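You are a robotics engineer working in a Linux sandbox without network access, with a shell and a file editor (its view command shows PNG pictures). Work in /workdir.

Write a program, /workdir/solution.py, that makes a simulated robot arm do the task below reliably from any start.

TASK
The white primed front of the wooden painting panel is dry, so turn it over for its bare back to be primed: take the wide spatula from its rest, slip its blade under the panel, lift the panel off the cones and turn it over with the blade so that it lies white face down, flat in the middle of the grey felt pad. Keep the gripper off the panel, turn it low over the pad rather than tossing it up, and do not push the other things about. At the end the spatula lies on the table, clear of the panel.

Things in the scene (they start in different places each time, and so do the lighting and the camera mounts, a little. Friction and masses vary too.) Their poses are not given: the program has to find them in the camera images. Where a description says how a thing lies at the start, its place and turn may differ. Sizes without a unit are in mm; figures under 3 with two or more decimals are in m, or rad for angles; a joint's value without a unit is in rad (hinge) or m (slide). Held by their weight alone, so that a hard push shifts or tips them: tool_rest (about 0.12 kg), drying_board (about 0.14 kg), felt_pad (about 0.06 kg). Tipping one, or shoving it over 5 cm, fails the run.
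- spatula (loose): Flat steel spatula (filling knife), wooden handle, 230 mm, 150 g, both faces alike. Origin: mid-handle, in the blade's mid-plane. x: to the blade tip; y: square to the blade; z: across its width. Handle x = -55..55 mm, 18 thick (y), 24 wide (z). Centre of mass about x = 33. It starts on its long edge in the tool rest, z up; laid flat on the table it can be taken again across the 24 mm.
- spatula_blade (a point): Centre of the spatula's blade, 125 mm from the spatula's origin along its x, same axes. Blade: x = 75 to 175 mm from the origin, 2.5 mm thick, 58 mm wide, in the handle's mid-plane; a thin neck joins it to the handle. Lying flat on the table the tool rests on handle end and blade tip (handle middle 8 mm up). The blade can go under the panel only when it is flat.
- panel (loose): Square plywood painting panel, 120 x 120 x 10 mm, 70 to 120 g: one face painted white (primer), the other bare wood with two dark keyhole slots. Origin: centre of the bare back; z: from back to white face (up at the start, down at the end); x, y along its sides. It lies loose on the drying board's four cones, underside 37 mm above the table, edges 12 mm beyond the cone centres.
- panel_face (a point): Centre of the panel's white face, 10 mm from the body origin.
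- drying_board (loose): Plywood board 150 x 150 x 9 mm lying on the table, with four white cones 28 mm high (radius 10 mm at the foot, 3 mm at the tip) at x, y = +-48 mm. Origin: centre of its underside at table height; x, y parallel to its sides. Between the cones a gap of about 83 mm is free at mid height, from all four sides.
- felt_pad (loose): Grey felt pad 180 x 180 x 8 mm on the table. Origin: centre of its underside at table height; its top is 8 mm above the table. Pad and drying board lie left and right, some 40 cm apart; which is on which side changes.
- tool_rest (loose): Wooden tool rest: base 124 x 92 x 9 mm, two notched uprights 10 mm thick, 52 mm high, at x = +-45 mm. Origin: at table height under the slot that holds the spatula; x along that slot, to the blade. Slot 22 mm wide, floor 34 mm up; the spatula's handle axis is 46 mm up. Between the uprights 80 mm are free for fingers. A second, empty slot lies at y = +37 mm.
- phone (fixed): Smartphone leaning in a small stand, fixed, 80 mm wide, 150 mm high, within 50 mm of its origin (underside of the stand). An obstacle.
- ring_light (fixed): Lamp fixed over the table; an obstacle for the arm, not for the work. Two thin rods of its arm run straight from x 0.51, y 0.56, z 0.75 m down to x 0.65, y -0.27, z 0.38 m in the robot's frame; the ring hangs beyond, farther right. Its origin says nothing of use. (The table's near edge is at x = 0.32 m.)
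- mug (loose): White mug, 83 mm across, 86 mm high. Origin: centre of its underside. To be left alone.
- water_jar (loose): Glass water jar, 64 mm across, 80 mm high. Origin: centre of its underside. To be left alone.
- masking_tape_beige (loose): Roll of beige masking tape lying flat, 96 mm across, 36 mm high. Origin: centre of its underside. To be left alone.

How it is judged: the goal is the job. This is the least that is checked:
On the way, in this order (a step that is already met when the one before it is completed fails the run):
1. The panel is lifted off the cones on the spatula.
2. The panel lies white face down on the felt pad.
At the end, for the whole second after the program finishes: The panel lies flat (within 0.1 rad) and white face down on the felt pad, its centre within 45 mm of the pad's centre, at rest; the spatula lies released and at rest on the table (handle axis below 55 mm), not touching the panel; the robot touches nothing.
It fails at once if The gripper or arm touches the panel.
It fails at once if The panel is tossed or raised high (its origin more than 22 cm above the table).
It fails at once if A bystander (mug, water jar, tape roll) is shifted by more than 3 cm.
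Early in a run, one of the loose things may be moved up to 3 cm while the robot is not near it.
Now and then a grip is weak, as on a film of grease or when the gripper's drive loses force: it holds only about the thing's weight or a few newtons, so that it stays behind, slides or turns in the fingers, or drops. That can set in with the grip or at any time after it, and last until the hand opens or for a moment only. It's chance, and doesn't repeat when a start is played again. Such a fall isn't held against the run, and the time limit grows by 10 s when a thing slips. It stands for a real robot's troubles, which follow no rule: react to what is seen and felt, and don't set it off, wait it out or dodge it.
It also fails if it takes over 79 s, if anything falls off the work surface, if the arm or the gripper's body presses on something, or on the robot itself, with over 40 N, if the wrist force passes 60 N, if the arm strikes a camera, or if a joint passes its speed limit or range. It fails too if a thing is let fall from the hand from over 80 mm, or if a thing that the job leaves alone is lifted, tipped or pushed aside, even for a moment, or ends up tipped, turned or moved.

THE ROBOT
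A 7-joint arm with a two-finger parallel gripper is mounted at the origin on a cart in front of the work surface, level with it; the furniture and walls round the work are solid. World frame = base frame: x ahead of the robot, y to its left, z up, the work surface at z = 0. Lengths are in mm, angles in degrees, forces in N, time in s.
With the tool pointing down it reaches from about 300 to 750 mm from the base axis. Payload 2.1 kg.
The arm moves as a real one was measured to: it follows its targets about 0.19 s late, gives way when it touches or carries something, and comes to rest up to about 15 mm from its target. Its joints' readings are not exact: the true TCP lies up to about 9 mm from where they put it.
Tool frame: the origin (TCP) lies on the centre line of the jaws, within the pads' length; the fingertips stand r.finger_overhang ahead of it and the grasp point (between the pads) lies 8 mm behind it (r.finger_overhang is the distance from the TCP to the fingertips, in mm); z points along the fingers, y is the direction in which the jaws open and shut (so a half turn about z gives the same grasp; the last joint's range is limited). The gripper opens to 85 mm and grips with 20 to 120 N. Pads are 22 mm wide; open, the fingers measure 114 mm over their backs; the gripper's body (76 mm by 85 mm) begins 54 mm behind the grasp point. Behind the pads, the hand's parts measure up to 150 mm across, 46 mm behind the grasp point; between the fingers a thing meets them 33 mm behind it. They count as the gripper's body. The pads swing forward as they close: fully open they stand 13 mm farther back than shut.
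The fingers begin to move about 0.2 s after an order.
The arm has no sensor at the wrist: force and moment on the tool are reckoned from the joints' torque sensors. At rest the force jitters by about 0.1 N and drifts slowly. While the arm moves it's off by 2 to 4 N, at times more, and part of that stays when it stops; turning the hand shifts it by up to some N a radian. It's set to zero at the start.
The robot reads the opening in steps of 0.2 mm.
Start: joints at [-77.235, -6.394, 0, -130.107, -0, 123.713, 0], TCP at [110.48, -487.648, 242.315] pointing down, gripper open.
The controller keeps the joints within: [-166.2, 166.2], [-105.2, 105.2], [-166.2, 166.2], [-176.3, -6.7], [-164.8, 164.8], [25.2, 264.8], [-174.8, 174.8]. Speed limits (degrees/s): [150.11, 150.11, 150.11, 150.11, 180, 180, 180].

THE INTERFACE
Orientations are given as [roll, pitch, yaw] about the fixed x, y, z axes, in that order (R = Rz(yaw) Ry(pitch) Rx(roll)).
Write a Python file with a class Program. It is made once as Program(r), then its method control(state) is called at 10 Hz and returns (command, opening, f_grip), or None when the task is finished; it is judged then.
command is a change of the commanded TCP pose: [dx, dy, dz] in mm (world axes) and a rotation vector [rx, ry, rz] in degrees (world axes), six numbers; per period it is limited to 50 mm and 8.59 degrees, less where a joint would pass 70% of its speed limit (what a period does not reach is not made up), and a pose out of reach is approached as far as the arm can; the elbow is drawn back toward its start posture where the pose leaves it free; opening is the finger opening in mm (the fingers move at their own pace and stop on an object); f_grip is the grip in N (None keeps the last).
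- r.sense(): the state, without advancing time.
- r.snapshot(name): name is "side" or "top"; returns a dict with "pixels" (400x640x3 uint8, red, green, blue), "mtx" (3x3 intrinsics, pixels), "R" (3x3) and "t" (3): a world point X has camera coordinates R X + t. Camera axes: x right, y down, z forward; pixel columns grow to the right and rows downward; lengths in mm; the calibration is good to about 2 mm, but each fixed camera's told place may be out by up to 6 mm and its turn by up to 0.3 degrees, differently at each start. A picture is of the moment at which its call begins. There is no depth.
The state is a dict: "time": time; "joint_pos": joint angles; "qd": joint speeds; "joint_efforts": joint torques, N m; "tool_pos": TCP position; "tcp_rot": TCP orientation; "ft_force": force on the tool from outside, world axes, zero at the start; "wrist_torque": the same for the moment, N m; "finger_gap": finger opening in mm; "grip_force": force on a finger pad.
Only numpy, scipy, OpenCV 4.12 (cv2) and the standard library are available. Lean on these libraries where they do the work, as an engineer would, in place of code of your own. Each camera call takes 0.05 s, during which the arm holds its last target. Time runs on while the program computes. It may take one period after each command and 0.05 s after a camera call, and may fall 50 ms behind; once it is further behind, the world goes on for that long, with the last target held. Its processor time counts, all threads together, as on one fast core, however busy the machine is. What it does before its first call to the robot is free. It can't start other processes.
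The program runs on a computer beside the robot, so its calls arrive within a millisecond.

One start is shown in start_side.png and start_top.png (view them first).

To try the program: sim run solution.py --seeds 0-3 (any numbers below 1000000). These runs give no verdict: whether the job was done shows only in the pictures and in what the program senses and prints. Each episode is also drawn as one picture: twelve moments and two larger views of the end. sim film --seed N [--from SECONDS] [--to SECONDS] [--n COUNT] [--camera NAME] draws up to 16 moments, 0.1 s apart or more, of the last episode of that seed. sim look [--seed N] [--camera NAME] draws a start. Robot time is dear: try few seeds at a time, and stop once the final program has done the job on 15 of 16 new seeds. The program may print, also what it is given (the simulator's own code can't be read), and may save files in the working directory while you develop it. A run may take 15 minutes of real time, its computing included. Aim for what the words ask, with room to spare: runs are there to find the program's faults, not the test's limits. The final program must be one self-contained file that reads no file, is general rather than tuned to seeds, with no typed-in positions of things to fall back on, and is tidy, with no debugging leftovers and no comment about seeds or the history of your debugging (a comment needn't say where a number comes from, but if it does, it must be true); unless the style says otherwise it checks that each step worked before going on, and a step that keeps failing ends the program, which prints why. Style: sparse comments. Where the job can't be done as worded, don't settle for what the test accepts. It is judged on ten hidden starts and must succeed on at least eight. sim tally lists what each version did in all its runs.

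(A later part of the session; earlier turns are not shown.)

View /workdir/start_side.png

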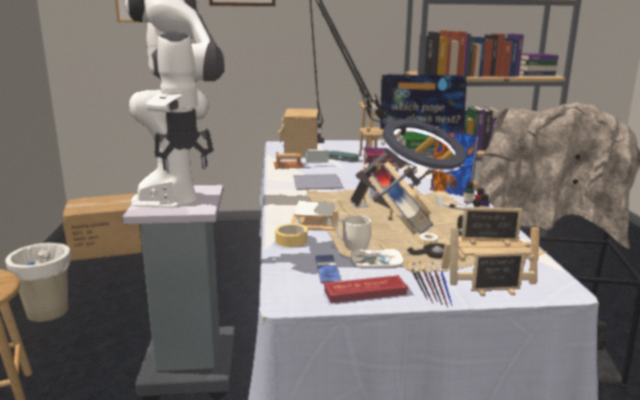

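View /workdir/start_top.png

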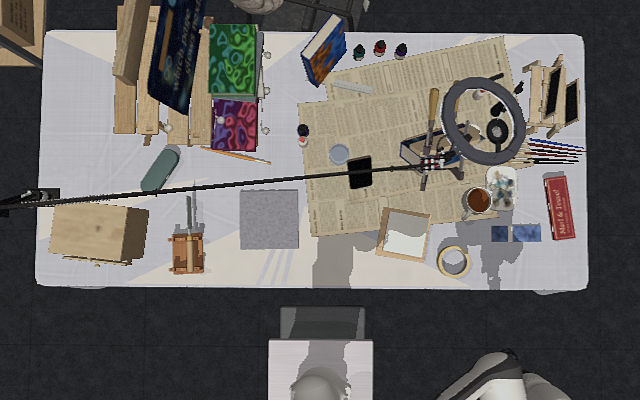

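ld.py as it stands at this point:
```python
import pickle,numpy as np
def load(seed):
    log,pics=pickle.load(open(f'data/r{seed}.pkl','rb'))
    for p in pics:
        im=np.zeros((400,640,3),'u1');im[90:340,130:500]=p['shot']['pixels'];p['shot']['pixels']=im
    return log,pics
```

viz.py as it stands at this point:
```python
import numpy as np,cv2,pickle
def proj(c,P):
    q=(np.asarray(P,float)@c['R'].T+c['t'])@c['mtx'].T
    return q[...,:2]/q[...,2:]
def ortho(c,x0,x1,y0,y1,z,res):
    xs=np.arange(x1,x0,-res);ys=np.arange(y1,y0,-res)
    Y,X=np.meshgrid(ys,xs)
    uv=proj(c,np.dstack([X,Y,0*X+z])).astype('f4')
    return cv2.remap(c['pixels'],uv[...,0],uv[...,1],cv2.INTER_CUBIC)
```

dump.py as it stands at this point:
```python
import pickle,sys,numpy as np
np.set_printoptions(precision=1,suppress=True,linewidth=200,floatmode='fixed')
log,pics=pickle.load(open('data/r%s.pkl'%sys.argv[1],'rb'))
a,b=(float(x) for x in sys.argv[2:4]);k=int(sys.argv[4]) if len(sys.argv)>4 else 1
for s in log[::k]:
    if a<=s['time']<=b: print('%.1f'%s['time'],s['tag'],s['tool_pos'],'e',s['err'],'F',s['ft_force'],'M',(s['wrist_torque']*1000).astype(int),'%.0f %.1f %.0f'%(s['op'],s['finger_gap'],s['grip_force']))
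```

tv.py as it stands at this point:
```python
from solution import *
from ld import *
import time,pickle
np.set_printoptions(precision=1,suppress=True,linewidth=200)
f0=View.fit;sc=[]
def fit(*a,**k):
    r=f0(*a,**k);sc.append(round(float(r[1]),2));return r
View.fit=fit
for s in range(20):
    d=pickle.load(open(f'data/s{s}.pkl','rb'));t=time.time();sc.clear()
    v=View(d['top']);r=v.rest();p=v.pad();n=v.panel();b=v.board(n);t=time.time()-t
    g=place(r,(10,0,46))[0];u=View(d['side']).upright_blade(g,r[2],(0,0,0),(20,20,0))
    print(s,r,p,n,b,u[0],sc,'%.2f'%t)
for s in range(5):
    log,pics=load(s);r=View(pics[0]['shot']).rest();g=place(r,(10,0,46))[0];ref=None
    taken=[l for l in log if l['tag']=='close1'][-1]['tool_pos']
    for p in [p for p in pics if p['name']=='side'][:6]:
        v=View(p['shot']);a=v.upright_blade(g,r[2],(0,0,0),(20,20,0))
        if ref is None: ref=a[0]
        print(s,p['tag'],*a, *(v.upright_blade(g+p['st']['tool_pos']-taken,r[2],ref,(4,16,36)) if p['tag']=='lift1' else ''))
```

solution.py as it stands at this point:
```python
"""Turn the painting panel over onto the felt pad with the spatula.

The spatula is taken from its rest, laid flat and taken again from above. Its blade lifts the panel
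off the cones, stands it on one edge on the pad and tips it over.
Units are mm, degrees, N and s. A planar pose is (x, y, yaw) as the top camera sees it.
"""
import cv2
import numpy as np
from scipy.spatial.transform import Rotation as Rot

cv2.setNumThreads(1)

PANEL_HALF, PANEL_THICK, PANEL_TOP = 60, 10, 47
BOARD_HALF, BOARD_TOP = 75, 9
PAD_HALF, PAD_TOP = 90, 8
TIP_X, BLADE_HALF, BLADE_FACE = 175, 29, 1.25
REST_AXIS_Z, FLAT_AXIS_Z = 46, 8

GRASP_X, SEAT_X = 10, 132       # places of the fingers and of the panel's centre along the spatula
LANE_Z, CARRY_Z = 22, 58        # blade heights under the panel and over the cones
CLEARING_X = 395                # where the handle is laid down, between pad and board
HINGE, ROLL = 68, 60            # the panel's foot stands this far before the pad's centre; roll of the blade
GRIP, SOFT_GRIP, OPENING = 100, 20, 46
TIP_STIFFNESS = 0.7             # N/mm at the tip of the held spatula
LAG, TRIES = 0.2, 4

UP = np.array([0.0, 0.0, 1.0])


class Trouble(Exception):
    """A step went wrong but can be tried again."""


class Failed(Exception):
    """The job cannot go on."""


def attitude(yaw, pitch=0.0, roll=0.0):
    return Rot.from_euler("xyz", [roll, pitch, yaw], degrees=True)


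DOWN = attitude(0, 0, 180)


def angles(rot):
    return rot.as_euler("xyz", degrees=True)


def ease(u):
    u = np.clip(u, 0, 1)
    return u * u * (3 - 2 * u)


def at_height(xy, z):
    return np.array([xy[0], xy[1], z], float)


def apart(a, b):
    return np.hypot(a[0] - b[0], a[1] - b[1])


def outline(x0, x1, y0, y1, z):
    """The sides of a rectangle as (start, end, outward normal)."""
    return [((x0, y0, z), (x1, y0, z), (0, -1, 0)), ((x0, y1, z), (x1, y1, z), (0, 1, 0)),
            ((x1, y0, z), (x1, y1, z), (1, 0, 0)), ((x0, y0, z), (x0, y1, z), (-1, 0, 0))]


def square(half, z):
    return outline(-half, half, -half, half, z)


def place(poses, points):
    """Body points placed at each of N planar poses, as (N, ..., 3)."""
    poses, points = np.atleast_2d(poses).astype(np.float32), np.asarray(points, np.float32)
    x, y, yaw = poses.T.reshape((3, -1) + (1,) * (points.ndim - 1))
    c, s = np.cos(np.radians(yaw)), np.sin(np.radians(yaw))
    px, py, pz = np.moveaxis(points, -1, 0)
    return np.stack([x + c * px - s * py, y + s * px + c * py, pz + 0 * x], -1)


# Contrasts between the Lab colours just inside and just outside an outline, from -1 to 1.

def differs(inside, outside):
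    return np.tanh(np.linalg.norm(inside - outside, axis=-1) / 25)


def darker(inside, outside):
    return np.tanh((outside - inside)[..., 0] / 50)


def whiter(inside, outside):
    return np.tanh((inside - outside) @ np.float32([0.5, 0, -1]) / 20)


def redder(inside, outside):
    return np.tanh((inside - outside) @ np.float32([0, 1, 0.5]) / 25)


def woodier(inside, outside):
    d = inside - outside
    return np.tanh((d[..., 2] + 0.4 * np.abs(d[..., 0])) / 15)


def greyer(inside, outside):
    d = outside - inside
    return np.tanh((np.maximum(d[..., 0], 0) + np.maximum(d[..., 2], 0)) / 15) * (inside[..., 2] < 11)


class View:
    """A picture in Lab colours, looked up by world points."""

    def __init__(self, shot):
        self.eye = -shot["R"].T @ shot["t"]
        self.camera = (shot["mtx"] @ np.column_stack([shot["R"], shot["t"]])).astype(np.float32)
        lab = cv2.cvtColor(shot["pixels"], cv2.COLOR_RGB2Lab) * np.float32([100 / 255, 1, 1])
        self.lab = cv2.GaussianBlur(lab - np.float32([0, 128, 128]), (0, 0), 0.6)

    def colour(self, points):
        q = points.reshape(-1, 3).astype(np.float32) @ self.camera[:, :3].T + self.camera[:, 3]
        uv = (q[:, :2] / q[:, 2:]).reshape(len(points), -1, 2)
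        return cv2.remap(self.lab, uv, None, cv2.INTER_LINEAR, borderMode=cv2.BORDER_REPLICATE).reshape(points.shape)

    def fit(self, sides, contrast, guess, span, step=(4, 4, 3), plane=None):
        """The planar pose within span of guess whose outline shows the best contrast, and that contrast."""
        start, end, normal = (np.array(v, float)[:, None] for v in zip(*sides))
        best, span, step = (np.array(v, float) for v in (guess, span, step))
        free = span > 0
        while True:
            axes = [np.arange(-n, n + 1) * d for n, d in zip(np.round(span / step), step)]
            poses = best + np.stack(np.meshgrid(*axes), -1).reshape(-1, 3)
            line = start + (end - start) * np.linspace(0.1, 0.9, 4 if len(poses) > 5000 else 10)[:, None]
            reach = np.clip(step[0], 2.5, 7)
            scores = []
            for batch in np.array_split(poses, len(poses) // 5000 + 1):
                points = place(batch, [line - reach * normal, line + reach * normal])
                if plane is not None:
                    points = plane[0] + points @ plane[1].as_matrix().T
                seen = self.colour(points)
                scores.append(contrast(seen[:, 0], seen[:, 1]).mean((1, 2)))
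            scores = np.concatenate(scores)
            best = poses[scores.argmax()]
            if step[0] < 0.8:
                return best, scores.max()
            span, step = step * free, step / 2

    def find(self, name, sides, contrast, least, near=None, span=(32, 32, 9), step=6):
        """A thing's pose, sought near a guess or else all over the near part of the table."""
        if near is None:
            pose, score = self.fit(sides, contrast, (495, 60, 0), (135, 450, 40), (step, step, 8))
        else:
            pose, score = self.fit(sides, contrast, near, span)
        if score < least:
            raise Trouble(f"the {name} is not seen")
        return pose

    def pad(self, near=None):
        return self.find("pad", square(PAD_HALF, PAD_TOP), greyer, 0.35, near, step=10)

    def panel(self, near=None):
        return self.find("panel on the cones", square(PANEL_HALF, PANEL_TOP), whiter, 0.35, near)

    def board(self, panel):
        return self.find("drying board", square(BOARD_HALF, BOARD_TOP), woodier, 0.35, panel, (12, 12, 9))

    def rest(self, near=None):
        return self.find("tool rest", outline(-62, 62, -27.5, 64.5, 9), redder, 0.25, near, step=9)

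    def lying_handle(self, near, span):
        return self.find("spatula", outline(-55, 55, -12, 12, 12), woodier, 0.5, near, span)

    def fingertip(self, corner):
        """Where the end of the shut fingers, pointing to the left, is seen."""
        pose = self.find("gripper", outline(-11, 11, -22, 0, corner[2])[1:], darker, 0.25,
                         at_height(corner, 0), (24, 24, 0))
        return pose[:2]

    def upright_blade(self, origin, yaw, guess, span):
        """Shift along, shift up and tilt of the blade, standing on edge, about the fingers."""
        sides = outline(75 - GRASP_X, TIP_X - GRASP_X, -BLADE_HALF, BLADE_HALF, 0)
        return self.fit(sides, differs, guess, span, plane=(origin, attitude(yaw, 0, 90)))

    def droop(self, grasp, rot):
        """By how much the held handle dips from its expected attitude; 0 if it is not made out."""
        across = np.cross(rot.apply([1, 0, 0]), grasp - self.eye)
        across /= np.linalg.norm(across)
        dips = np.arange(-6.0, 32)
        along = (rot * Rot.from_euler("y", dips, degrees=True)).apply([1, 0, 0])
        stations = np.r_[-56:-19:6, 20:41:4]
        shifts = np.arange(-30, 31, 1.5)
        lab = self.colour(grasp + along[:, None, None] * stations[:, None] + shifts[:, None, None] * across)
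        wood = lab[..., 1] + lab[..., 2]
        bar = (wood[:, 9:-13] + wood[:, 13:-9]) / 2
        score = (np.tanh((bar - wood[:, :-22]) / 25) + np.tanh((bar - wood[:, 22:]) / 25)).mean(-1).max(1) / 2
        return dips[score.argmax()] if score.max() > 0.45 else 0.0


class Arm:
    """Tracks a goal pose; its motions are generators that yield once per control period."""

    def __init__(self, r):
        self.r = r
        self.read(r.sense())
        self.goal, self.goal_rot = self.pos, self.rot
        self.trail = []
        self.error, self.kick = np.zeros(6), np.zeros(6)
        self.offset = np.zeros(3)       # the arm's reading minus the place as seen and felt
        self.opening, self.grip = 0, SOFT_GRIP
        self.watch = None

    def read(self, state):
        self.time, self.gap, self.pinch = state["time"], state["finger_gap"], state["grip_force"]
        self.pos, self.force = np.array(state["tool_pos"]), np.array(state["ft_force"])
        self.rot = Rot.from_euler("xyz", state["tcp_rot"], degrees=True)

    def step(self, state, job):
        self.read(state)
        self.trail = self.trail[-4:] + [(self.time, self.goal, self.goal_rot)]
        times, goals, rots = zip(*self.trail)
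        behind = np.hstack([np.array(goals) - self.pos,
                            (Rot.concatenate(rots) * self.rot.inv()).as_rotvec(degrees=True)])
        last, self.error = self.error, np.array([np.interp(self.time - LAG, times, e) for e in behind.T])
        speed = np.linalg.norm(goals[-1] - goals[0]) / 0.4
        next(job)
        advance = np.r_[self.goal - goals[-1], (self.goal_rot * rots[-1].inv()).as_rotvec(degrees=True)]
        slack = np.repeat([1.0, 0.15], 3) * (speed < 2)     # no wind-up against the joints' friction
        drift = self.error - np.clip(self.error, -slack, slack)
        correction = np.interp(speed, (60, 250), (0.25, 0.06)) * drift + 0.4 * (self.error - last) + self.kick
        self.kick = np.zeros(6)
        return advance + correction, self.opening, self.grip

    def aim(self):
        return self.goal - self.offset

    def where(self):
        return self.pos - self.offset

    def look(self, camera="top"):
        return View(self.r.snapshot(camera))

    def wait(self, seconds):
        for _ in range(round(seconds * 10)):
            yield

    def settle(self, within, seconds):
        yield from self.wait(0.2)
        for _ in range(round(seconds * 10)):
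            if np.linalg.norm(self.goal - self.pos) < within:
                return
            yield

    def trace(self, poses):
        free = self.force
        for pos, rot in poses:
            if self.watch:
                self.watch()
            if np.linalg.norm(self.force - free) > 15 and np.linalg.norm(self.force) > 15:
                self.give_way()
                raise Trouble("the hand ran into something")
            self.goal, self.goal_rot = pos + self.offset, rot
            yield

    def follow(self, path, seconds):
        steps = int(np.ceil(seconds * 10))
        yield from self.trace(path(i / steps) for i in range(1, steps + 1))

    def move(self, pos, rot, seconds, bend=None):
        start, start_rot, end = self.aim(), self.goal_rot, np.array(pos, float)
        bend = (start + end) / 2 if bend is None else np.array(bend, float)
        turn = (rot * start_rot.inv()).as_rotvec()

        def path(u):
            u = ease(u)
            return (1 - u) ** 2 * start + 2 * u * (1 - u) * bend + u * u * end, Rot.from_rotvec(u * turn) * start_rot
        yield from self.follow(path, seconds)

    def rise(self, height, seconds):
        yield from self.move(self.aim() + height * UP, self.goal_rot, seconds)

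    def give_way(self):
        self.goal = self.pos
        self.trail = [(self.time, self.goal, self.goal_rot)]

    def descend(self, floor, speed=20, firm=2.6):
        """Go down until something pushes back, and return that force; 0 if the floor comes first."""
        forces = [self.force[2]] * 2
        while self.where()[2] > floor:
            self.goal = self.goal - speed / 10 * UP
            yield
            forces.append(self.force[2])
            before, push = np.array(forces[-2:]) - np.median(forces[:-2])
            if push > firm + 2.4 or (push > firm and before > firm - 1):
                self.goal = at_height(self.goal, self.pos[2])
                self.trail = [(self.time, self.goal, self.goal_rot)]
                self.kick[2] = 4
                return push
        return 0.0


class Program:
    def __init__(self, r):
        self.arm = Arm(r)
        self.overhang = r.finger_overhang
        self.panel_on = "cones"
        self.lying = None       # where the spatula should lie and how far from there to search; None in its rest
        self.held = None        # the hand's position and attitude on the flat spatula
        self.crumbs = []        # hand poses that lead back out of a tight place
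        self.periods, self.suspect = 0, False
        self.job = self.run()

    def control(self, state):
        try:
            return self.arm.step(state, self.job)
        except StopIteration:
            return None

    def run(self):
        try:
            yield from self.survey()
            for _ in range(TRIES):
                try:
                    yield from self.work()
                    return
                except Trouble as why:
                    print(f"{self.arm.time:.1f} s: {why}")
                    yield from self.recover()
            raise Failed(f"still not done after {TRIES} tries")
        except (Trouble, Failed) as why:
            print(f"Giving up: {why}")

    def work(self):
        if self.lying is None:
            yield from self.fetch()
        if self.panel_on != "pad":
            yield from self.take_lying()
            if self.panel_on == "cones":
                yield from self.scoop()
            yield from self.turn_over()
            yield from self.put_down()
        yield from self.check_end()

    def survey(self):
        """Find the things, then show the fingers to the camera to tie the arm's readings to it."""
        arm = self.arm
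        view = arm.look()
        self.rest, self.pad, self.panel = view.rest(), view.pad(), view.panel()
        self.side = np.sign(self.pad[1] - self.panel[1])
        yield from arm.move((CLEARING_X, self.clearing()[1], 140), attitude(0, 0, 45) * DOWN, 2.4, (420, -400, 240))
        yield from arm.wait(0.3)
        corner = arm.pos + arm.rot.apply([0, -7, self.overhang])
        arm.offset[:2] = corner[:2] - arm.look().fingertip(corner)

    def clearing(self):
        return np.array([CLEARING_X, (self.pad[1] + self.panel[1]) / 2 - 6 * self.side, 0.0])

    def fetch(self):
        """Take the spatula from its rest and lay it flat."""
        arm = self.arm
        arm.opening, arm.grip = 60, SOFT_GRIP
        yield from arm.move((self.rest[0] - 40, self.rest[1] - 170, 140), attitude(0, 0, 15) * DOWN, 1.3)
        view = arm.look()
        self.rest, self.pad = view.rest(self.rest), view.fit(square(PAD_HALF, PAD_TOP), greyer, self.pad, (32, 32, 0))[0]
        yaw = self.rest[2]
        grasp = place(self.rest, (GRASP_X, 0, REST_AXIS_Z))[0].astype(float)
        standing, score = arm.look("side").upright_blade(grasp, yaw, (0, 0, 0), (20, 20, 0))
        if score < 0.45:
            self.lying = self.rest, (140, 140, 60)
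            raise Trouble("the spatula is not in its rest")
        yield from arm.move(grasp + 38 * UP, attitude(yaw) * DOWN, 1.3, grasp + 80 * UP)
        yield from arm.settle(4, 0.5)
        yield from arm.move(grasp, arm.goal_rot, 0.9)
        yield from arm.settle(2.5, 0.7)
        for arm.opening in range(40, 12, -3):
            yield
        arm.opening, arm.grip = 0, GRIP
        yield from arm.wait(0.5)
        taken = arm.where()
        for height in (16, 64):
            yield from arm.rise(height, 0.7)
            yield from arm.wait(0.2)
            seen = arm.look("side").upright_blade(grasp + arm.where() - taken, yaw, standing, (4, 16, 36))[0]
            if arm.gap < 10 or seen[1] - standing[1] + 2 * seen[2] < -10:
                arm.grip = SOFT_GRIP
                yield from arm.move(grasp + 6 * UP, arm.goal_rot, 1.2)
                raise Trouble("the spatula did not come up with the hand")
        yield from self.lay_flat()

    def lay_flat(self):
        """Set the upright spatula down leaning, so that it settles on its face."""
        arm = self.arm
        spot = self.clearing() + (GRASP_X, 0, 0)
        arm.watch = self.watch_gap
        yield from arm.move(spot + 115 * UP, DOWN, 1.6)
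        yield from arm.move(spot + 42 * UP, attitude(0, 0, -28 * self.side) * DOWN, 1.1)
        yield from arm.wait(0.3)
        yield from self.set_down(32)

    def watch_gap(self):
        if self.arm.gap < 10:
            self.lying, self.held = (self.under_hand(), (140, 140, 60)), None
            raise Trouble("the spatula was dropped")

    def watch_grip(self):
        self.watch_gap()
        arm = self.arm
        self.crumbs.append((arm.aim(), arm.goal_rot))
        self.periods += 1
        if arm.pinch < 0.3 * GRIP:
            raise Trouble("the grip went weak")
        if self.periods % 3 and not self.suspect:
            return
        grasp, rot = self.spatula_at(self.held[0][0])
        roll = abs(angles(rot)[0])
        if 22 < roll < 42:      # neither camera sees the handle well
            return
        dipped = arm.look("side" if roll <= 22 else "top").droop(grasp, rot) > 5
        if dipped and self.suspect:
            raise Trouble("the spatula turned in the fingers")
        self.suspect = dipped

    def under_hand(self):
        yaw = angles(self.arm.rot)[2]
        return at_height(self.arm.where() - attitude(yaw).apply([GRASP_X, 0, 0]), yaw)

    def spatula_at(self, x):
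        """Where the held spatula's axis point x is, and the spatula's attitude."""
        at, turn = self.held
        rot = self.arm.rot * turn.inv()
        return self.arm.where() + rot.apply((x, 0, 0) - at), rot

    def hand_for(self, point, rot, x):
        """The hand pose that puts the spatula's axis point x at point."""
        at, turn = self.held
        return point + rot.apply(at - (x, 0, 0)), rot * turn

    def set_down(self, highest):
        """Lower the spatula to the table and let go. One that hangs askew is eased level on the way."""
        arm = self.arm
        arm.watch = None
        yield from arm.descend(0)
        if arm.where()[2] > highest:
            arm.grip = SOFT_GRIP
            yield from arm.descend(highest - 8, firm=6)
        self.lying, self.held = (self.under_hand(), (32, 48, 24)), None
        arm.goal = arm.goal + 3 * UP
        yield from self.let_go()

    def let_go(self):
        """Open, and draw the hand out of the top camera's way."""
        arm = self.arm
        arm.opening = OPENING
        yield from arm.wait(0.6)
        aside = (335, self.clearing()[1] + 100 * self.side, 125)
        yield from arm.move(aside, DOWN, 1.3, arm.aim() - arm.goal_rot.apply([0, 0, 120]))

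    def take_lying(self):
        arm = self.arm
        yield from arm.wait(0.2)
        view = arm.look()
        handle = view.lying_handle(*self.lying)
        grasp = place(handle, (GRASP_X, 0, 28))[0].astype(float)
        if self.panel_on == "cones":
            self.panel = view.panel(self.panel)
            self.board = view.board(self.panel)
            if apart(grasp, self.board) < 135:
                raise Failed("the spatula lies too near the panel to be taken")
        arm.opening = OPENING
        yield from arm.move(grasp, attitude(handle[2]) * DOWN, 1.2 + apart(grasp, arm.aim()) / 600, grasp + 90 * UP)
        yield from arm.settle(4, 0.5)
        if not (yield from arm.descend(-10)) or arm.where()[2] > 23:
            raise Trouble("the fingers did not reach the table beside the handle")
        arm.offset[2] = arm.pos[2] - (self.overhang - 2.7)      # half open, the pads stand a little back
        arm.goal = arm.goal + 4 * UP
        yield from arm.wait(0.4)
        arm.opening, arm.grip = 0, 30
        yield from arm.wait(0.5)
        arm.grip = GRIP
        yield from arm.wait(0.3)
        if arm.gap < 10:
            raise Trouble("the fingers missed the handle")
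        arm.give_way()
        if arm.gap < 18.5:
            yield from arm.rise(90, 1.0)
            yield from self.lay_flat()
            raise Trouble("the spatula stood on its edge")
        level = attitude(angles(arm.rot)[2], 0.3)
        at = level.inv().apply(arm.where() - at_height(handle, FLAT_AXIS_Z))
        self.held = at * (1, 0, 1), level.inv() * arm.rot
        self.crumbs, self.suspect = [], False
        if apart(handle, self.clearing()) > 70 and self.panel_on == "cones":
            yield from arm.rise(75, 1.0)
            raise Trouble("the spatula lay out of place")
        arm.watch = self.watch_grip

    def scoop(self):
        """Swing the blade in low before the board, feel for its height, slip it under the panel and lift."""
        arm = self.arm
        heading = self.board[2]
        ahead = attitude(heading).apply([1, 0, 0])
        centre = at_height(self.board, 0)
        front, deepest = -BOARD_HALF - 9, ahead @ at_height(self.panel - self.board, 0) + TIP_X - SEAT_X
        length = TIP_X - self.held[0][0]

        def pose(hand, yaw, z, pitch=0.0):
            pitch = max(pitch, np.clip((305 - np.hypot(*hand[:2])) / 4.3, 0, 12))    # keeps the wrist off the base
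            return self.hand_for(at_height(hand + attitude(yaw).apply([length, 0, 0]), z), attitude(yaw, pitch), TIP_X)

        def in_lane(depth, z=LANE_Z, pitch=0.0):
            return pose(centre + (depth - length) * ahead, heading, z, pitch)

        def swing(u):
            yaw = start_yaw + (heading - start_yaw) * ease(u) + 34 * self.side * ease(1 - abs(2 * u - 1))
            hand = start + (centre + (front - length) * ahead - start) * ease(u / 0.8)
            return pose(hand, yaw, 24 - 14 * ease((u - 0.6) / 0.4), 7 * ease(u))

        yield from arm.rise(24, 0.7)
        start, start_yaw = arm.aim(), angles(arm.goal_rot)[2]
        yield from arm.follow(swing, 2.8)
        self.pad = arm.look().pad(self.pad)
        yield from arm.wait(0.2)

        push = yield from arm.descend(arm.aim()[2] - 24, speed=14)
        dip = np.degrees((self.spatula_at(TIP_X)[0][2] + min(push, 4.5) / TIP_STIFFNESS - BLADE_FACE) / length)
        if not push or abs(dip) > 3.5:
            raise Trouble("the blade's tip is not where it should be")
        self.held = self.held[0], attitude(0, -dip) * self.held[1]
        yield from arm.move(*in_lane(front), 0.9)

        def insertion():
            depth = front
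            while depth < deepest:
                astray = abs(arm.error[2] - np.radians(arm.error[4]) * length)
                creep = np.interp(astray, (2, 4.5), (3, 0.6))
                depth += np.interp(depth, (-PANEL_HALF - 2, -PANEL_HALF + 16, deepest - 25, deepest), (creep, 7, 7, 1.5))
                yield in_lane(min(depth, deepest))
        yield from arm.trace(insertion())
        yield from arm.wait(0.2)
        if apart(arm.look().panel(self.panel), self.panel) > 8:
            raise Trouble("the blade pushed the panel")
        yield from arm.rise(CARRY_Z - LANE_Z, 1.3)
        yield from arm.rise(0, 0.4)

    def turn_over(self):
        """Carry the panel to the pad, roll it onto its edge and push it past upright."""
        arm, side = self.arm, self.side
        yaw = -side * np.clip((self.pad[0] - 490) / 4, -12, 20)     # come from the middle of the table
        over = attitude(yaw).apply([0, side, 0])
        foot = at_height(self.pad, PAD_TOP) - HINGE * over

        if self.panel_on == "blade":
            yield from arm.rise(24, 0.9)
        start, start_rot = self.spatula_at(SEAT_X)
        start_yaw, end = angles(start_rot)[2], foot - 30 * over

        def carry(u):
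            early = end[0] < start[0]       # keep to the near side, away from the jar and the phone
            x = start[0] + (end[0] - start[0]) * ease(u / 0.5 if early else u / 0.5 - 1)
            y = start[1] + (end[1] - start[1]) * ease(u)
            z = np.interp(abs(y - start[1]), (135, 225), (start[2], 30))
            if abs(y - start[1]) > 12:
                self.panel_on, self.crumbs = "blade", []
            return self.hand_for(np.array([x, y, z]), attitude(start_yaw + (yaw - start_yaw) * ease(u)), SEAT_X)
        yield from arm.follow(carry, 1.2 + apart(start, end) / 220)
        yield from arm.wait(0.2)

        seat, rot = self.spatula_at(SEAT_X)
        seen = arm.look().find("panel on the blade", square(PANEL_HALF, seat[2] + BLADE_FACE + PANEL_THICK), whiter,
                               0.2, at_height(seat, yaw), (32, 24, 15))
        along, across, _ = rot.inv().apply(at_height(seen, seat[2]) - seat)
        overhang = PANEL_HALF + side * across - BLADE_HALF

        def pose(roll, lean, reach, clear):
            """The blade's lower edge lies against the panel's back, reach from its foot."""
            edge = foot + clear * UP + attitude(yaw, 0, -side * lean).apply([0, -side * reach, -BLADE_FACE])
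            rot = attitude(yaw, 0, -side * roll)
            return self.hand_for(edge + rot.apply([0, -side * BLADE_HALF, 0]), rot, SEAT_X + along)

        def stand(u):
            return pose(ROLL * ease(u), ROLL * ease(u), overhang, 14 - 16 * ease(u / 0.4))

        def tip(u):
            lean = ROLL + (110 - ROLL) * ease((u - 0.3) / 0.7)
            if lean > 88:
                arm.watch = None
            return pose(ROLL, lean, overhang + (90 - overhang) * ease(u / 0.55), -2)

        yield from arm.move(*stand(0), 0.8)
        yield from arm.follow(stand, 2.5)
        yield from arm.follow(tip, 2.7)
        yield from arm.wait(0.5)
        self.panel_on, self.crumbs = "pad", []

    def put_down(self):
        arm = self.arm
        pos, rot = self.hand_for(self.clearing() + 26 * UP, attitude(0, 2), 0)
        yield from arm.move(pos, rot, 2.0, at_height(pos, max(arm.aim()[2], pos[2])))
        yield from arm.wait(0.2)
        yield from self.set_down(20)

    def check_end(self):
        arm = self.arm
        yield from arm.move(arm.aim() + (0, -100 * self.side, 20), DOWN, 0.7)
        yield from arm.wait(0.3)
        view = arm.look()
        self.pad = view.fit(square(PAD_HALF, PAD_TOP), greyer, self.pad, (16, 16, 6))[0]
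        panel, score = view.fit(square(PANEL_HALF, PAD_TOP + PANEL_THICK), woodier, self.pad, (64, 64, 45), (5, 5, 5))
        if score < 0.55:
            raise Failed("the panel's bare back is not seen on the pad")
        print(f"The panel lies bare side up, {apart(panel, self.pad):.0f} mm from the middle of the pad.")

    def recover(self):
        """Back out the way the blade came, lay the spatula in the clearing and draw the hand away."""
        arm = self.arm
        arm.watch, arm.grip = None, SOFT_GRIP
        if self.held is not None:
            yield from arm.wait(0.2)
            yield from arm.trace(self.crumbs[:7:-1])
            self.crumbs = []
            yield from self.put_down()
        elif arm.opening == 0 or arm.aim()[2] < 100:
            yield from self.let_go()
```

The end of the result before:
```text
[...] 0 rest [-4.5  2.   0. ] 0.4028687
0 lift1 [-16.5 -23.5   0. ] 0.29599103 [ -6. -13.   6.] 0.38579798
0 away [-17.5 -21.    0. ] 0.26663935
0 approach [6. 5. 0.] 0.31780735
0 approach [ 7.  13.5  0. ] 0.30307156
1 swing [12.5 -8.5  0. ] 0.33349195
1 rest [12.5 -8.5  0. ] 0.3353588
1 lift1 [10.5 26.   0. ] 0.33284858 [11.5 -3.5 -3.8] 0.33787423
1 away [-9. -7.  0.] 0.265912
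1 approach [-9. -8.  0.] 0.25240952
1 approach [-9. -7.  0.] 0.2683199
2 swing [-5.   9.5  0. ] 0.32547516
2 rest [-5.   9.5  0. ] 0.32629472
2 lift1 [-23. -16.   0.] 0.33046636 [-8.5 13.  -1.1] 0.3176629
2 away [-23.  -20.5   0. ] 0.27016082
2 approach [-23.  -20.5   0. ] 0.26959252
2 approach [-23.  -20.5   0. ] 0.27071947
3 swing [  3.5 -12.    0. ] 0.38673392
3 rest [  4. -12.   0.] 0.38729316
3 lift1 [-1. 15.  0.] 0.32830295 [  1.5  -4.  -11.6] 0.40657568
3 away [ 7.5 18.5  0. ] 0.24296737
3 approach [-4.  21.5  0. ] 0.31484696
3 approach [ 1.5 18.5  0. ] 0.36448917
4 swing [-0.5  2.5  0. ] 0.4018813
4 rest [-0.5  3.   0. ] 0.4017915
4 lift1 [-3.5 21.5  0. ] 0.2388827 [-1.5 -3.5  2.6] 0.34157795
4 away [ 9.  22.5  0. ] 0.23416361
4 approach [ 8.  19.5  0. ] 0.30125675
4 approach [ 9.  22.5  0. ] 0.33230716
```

```bash
cd /workdir; python3 - <<'E'
from solution import *
from ld import *
from viz import proj
import pickle
ims=[]
def crop(c,g):
    o=(proj(c,g+[80,0,10])-[40,28]).astype(int)
    return cv2.resize(c['pixels'][o[1]:o[1]+56,o[0]:o[0]+80,::-1],None,fx=4,fy=4,interpolation=cv2.INTER_CUBIC)
for s in range(5):
    log,pics=load(s);r=View(pics[0]['shot']).rest();g=place(r,(10,0,46))[0]
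    ims+=[crop(p['shot'],g) for p in [p for p in pics if p['name']=='side'][1:4]]
for s in range(5,20):
    d=pickle.load(open(f'data/s{s}.pkl','rb'));r=View(d['top']).rest();ims.append(crop(d['side'],place(r,(10,0,46))[0]))
cv2.imwrite('a.png',np.vstack([np.hstack(ims[i:i+6]) for i in range(0,30,6)]))
E
```

View /workdir/a.png

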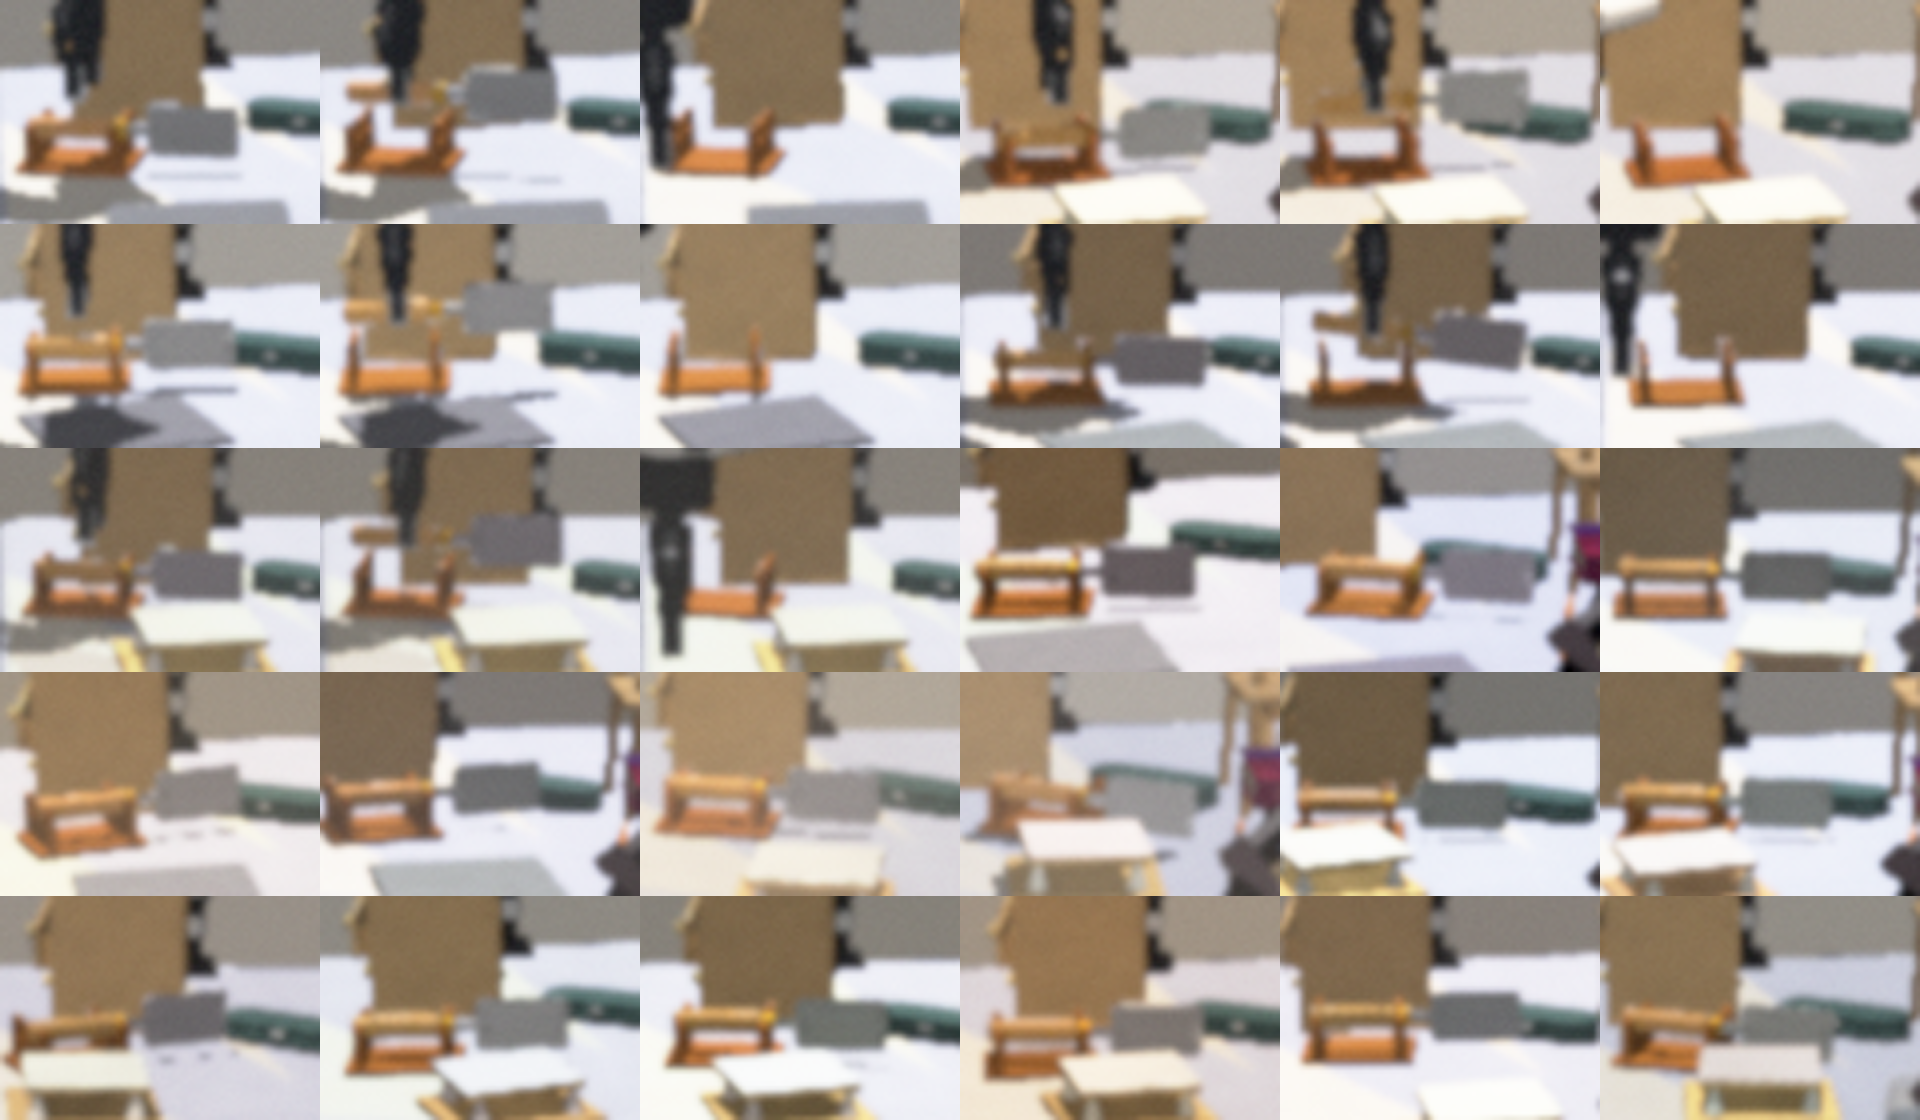

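```bash
cd /workdir; python3 dump.py 3 7.5 11 ; python3 - <<'E'
s=open('solution.py').read()
def rep(a,b):
    global s
    assert s.count(a)==1,a
    s=s.replace(a,b)
rep('''def differs(inside, outside):
    return np.tanh(np.linalg.norm(inside - outside, axis=-1) / 25)
''','''def more_like(colour):
    def likeness(seen):
        return np.exp(-np.sum(((seen - colour) / np.float32([14, 7, 7])) ** 2, -1))
    return lambda inside, outside: likeness(inside) - likeness(outside)
''')
rep("plane=None):","plane=None, blur=2.5):")
rep("np.clip(step[0], 2.5, 7)","np.clip(step[0], blur, 8)")
rep('''    def upright_blade(self, origin, yaw, guess, span):''','''    def blade_colour(self, rest):
        middle = [(x, 0, REST_AXIS_Z + z) for x in range(105, 150, 10) for z in (-6, 2, 10)]
        return np.median(self.colour(place(rest, middle))[0], 0)

    def upright_blade(self, colour, origin, yaw, guess, span):''')
rep("self.fit(sides, differs, guess, span, plane=(origin, attitude(yaw, 0, 90)))","self.fit(sides, more_like(colour), guess, span, plane=(origin, attitude(yaw, 0, 90)), blur=8)")
open('solution.py','w').write(s)
s=open('tv.py').read()
s=s.replace("u=View(d['side']).upright_blade(g,","w=View(d['side']);u=w.upright_blade(w.blade_colour(r),g,").replace("v=View(p['shot']);a=v.upright_blade(g,","v=View(p['shot']);col=v.blade_colour(r) if ref is None else col;a=v.upright_blade(col,g,").replace("upright_blade(g+","upright_blade(col,g+").replace("print(s,r,p,n,b,u[0]","print(s,u[0]").replace("[:6]","[:5]")
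open('tv.py','w').write(s)
E
python3 tv.py
```

```text
7.5 rest [411.5 377.8  44.6] e [-1.0 -1.4  1.4  0.1 -0.0  0.2] F [-1.8 -1.1 -1.4] M [-25 226 -54] 60 60.0 0
7.6 rest [411.7 377.8  44.9] e [-1.2 -1.4  1.1  0.1  0.0  0.2] F [-1.6 -1.2 -1.2] M [-37 196 -60] 60 60.0 0
7.7 rest [411.7 377.8  44.9] e [-1.2 -1.3  1.1  0.1  0.0  0.2] F [-1.5 -1.0 -1.2] M [-22 180 -56] 60 60.0 0
7.8 close1 [411.7 377.7  44.8] e [-1.2 -1.2  1.2  0.1 -0.0  0.2] F [-1.5 -0.9 -1.4] M [-18 198 -47] 44 60.0 0
7.9 close1 [411.7 377.6  44.7] e [-1.2 -1.2  1.3  0.1 -0.0  0.2] F [-1.5 -0.9 -1.4] M [-20 186 -51] 41 60.0 0
8.0 close1 [411.6 377.6  44.6] e [-1.1 -1.2  1.4  0.1 -0.0  0.2] F [-1.5 -0.8 -1.4] M [-12 206 -41] 38 60.0 0
8.1 close1 [411.6 377.6  44.7] e [-1.1 -1.2  1.3  0.1 -0.0  0.2] F [-1.4 -0.8 -1.5] M [-22 182 -44] 35 46.8 0
8.2 close1 [411.6 377.6  44.7] e [-1.1 -1.2  1.3  0.1 -0.0  0.2] F [-1.5 -1.0 -1.5] M [-24 207 -58] 32 41.0 0
8.3 close1 [411.7 377.7  44.9] e [-1.2 -1.2  1.1  0.1 -0.0  0.2] F [-1.4 -1.0 -1.5] M [-23 189 -55] 29 38.1 0
8.4 close1 [411.8 377.7  45.0] e [-1.3 -1.2  1.0  0.1  0.0  0.2] F [-1.3 -1.2 -1.5] M [-33 190 -60] 26 35.0 0
8.5 close1 [411.8 377.7  45.1] e [-1.3 -1.2  0.9  0.1  0.0  0.2] F [-1.6 -1.1 -1.7] M [-27 217 -49] 23 32.1 0
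8.6 close1 [411.8 377.7  45.1] e [-1.3 -1.2  0.9  0.1  0.0  0.2] F [-1.4 -0.9 -1.8] M [-15 209 -44] 20 29.0 0
8.7 close1 [411.8 377.6  45.0] e [-1.3 -1.2  1.0  0.1 -0.0  0.2] F [-1.5 -0.8 -1.7] M [-13 203 -52] 17 26.1 0
8.8 close1 [411.6 377.8  45.1] e [-1.2 -1.4  0.9  0.1 -0.0  0.1] F [-1.6 -0.6 -1.6] M [  0 204 -35] 14 23.0 0
8.9 close1 [411.5 378.3  45.3] e [-1.0 -1.8  0.7  0.1  0.0  0.1] F [-1.5 -0.4 -1.8] M [ 30 214 -39] 11 20.1 0
9.0 close1 [411.5 378.5  45.4] e [-1.0 -2.0  0.6  0.0  0.0  0.1] F [-1.2  0.1 -2.2] M [201 246 -13] 0 17.6 20
9.1 close1 [411.7 378.4  45.8] e [-1.2 -1.9  0.2  0.0  0.1  0.1] F [-1.2  0.1 -3.4] M [ 59 222  -9] 0 15.9 95
9.2 close1 [411.8 378.1  45.8] e [-1.3 -1.6  0.2  0.0  0.1  0.1] F [-1.7 -0.0 -2.6] M [111 214 -14] 0 17.0 49
9.3 close1 [411.8 377.9  45.7] e [-1.3 -1.4  0.3  0.1  0.0  0.1] F [-2.0  0.2 -1.3] M [133 224 -17] 0 17.2 37
9.4 close1 [411.8 377.9  45.6] e [-1.3 -1.4  0.4  0.1  0.0  0.1] F [-2.0  0.1 -1.0] M [139 217  -4] 0 17.2 37
9.5 lift1 [411.8 377.9  45.6] e [-1.3 -1.4  0.4  0.1  0.0  0.1] F [-1.9  0.1 -1.0] M [136 207  -7] 0 17.2 37
9.6 lift1 [411.8 377.8  45.7] e [-1.3 -1.4  0.3  0.1  0.0  0.1] F [-1.9  0.2 -1.2] M [148 181  -1] 0 17.2 37
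9.7 lift1 [411.8 377.9  45.8] e [-1.4 -1.4  0.2  0.1  0.1  0.1] F [-2.0 -0.0 -2.2] M [ 98 214 -14] 0 17.2 37
9.8 lift1 [412.2 377.9  46.4] e [-1.7 -1.5  1.5  0.0  0.1  0.1] F [-1.8 -0.4 -2.9] M [ -6 265 -29] 0 17.2 36
9.9 lift1 [413.2 378.2  49.1] e [-2.7 -1.8  3.9 -0.2  0.3  0.1] F [-1.8 -0.9 -3.1] M [-45 241 -45] 0 17.2 35
10.0 lift1 [414.7 379.0  54.5] e [-4.2 -2.6  5.3 -0.5  0.6  0.1] F [-0.8 -0.2 -3.1] M [ 17 174 -22] 0 15.7 99
10.1 lift1 [415.0 379.1  62.0] e [-4.5 -2.7  5.2 -0.5  0.6  0.1] F [-0.6 -0.1 -3.9] M [ 17 213  -2] 0 15.7 99
10.2 lift1 [414.2 378.7  70.8] e [-3.7 -2.3  3.3 -0.4  0.6  0.1] F [-1.4 -0.9 -3.5] M [-39 261 -40] 0 15.7 99
10.3 lift1 [412.9 378.2  78.7] e [-2.5 -1.7  0.4 -0.3  0.5  0.0] F [-1.6 -0.7 -2.8] M [ -8 254 -37] 0 15.7 99
10.4 carry1 [411.5 377.6  83.7] e [-1.0 -1.1 -2.7 -0.2  0.4  0.0] F [-1.6  0.3 -3.6] M [ 46 286 -10] 0 15.7 99
10.6 carry1 [409.8 376.4  84.7] e [ 0.6  0.1 -3.7 -0.1  0.3  0.0] F [-1.5  0.4 -3.2] M [ 71 240   0] 0 15.7 99
10.7 carry1 [409.2 375.5  84.0] e [ 1.3  1.0 -1.5 -0.0  0.2  0.0] F [-1.3  0.3 -3.6] M [ 57 223  -1] 0 15.7 99
10.8 carry1 [408.8 374.6  85.4] e [1.6 1.9 0.2 0.1 0.0 0.0] F [-0.5 -0.5 -4.4] M [  9 197 -28] 0 15.7 99
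10.8 carry1 [408.8 373.8  91.7] e [ 1.7  2.7  5.1  0.2 -0.1  0.0] F [-1.5 -0.0 -3.6] M [ 23 230  -7] 0 15.7 99
10.9 carry1 [409.5 374.1 103.3] e [ 1.0  2.3  6.8  0.2 -0.0  0.1] F [-1.4 -0.3 -4.8] M [ 27 290 -21] 0 15.7 99
0 [-5.  2.  0.] [0.6, 0.89, 0.72, 0.71, 0.72] 0.27
1 [12.  -9.5  0. ] [0.67, 0.87, 0.84, 0.75, 0.83] 0.18
2 [-6.  9.  0.] [0.59, 0.9, 0.78, 0.67, 0.77] 0.17
3 [ 3.5 -9.5  0. ] [0.58, 0.8, 0.82, 0.71, 0.66] 0.17
4 [-1.5  2.5  0. ] [0.64, 0.69, 0.8, 0.85, 0.76] 0.17
5 [-9.   4.5  0. ] [0.67, 0.75, 0.82, 0.85, 0.72] 0.17
6 [9.5 6.  0. ] [0.55, 0.69, 0.75, 0.72, 0.77] 0.18
7 [-8.5 -3.5  0. ] [0.63, 0.79, 0.67, 0.85, 0.63] 0.17
8 [ 8.5 -8.   0. ] [0.71, 0.72, 0.82, 0.85, 0.79] 0.18
9 [-15.   6.   0.] [0.63, 0.64, 0.78, 0.76, 0.66] 0.18
10 [-3.5  6.5  0. ] [0.59, 0.89, 0.74, 0.75, 0.75] 0.18
11 [0.  2.5 0. ] [0.57, 0.84, 0.81, 0.83, 0.62] 0.19
12 [-15.   -6.5   0. ] [0.65, 0.86, 0.78, 0.85, 0.62] 0.21
13 [-8.5 -2.5  0. ] [0.55, 0.85, 0.72, 0.79, 0.72] 0.21
14 [-1.5 -5.   0. ] [0.58, 0.92, 0.74, 0.78, 0.74] 0.19
15 [ 4. -2.  0.] [0.59, 0.67, 0.74, 0.82, 0.82] 0.18
16 [4. 0. 0.] [0.68, 0.69, 0.79, 0.84, 0.73] 0.18
17 [-1.  -9.5  0. ] [0.49, 0.84, 0.82, 0.78, 0.65] 0.18
18 [0.5 8.  0. ] [0.6, 0.87, 0.8, 0.77, 0.62] 0.17
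19 [-6.   9.5  0. ] [0.57, 0.83, 0.68, 0.8, 0.5] 0.19
0 swing [-5.  2.  0.] 0.72289413
0 rest [-5.  2.  0.] 0.7296187
0 lift1 [-6.5 27.   0. ] 0.40310177 [-6.  -9.   4.9] 0.84421885
0 away [18.   1.5  0. ] 0.0592409
0 approach [-4.5 -1.   0. ] 0.23089392
1 swing [12.5 -9.5  0. ] 0.82003057
1 rest [12.5 -9.5  0. ] 0.82223785
1 lift1 [10.5 26.5  0. ] 0.7649147 [10.5 -5.5 -2.6] 0.7700588
1 away [5.5 4.5 0. ] 0.13820212
1 approach [5.5 4.5 0. ] 0.13354127
2 swing [-6.  9.  0.] 0.77238095
2 rest [-6.  9.  0.] 0.7716343
2 lift1 [-12.5  26.    0. ] 0.25157303 [-7.   8.5  0.4] 0.8054989
2 away [-13.   13.5   0. ] 0.11971402
2 approach [-13.   12.5   0. ] 0.093705125
3 swing [ 3.5 -9.5  0. ] 0.6554121
3 rest [ 3.5 -9.5  0. ] 0.6608265
3 lift1 [-2.5 12.5  0. ] 0.6152291 [ 0.  -8.5 -9.4] 0.7135693
3 away [21.  11.5  0. ] 0.035722267
3 approach [-11.5  -4.    0. ] 0.15492824
4 swing [-2.5  3.   0. ] 0.7678882
4 rest [-1.5  2.5  0. ] 0.77734715
4 lift1 [-3. 27.  0.] 0.3335693 [-2.  -4.5  3.8] 0.852277
4 away [-27.   12.5   0. ] 0.010076806
4 approach [-5.  5.  0.] 0.11852431
```

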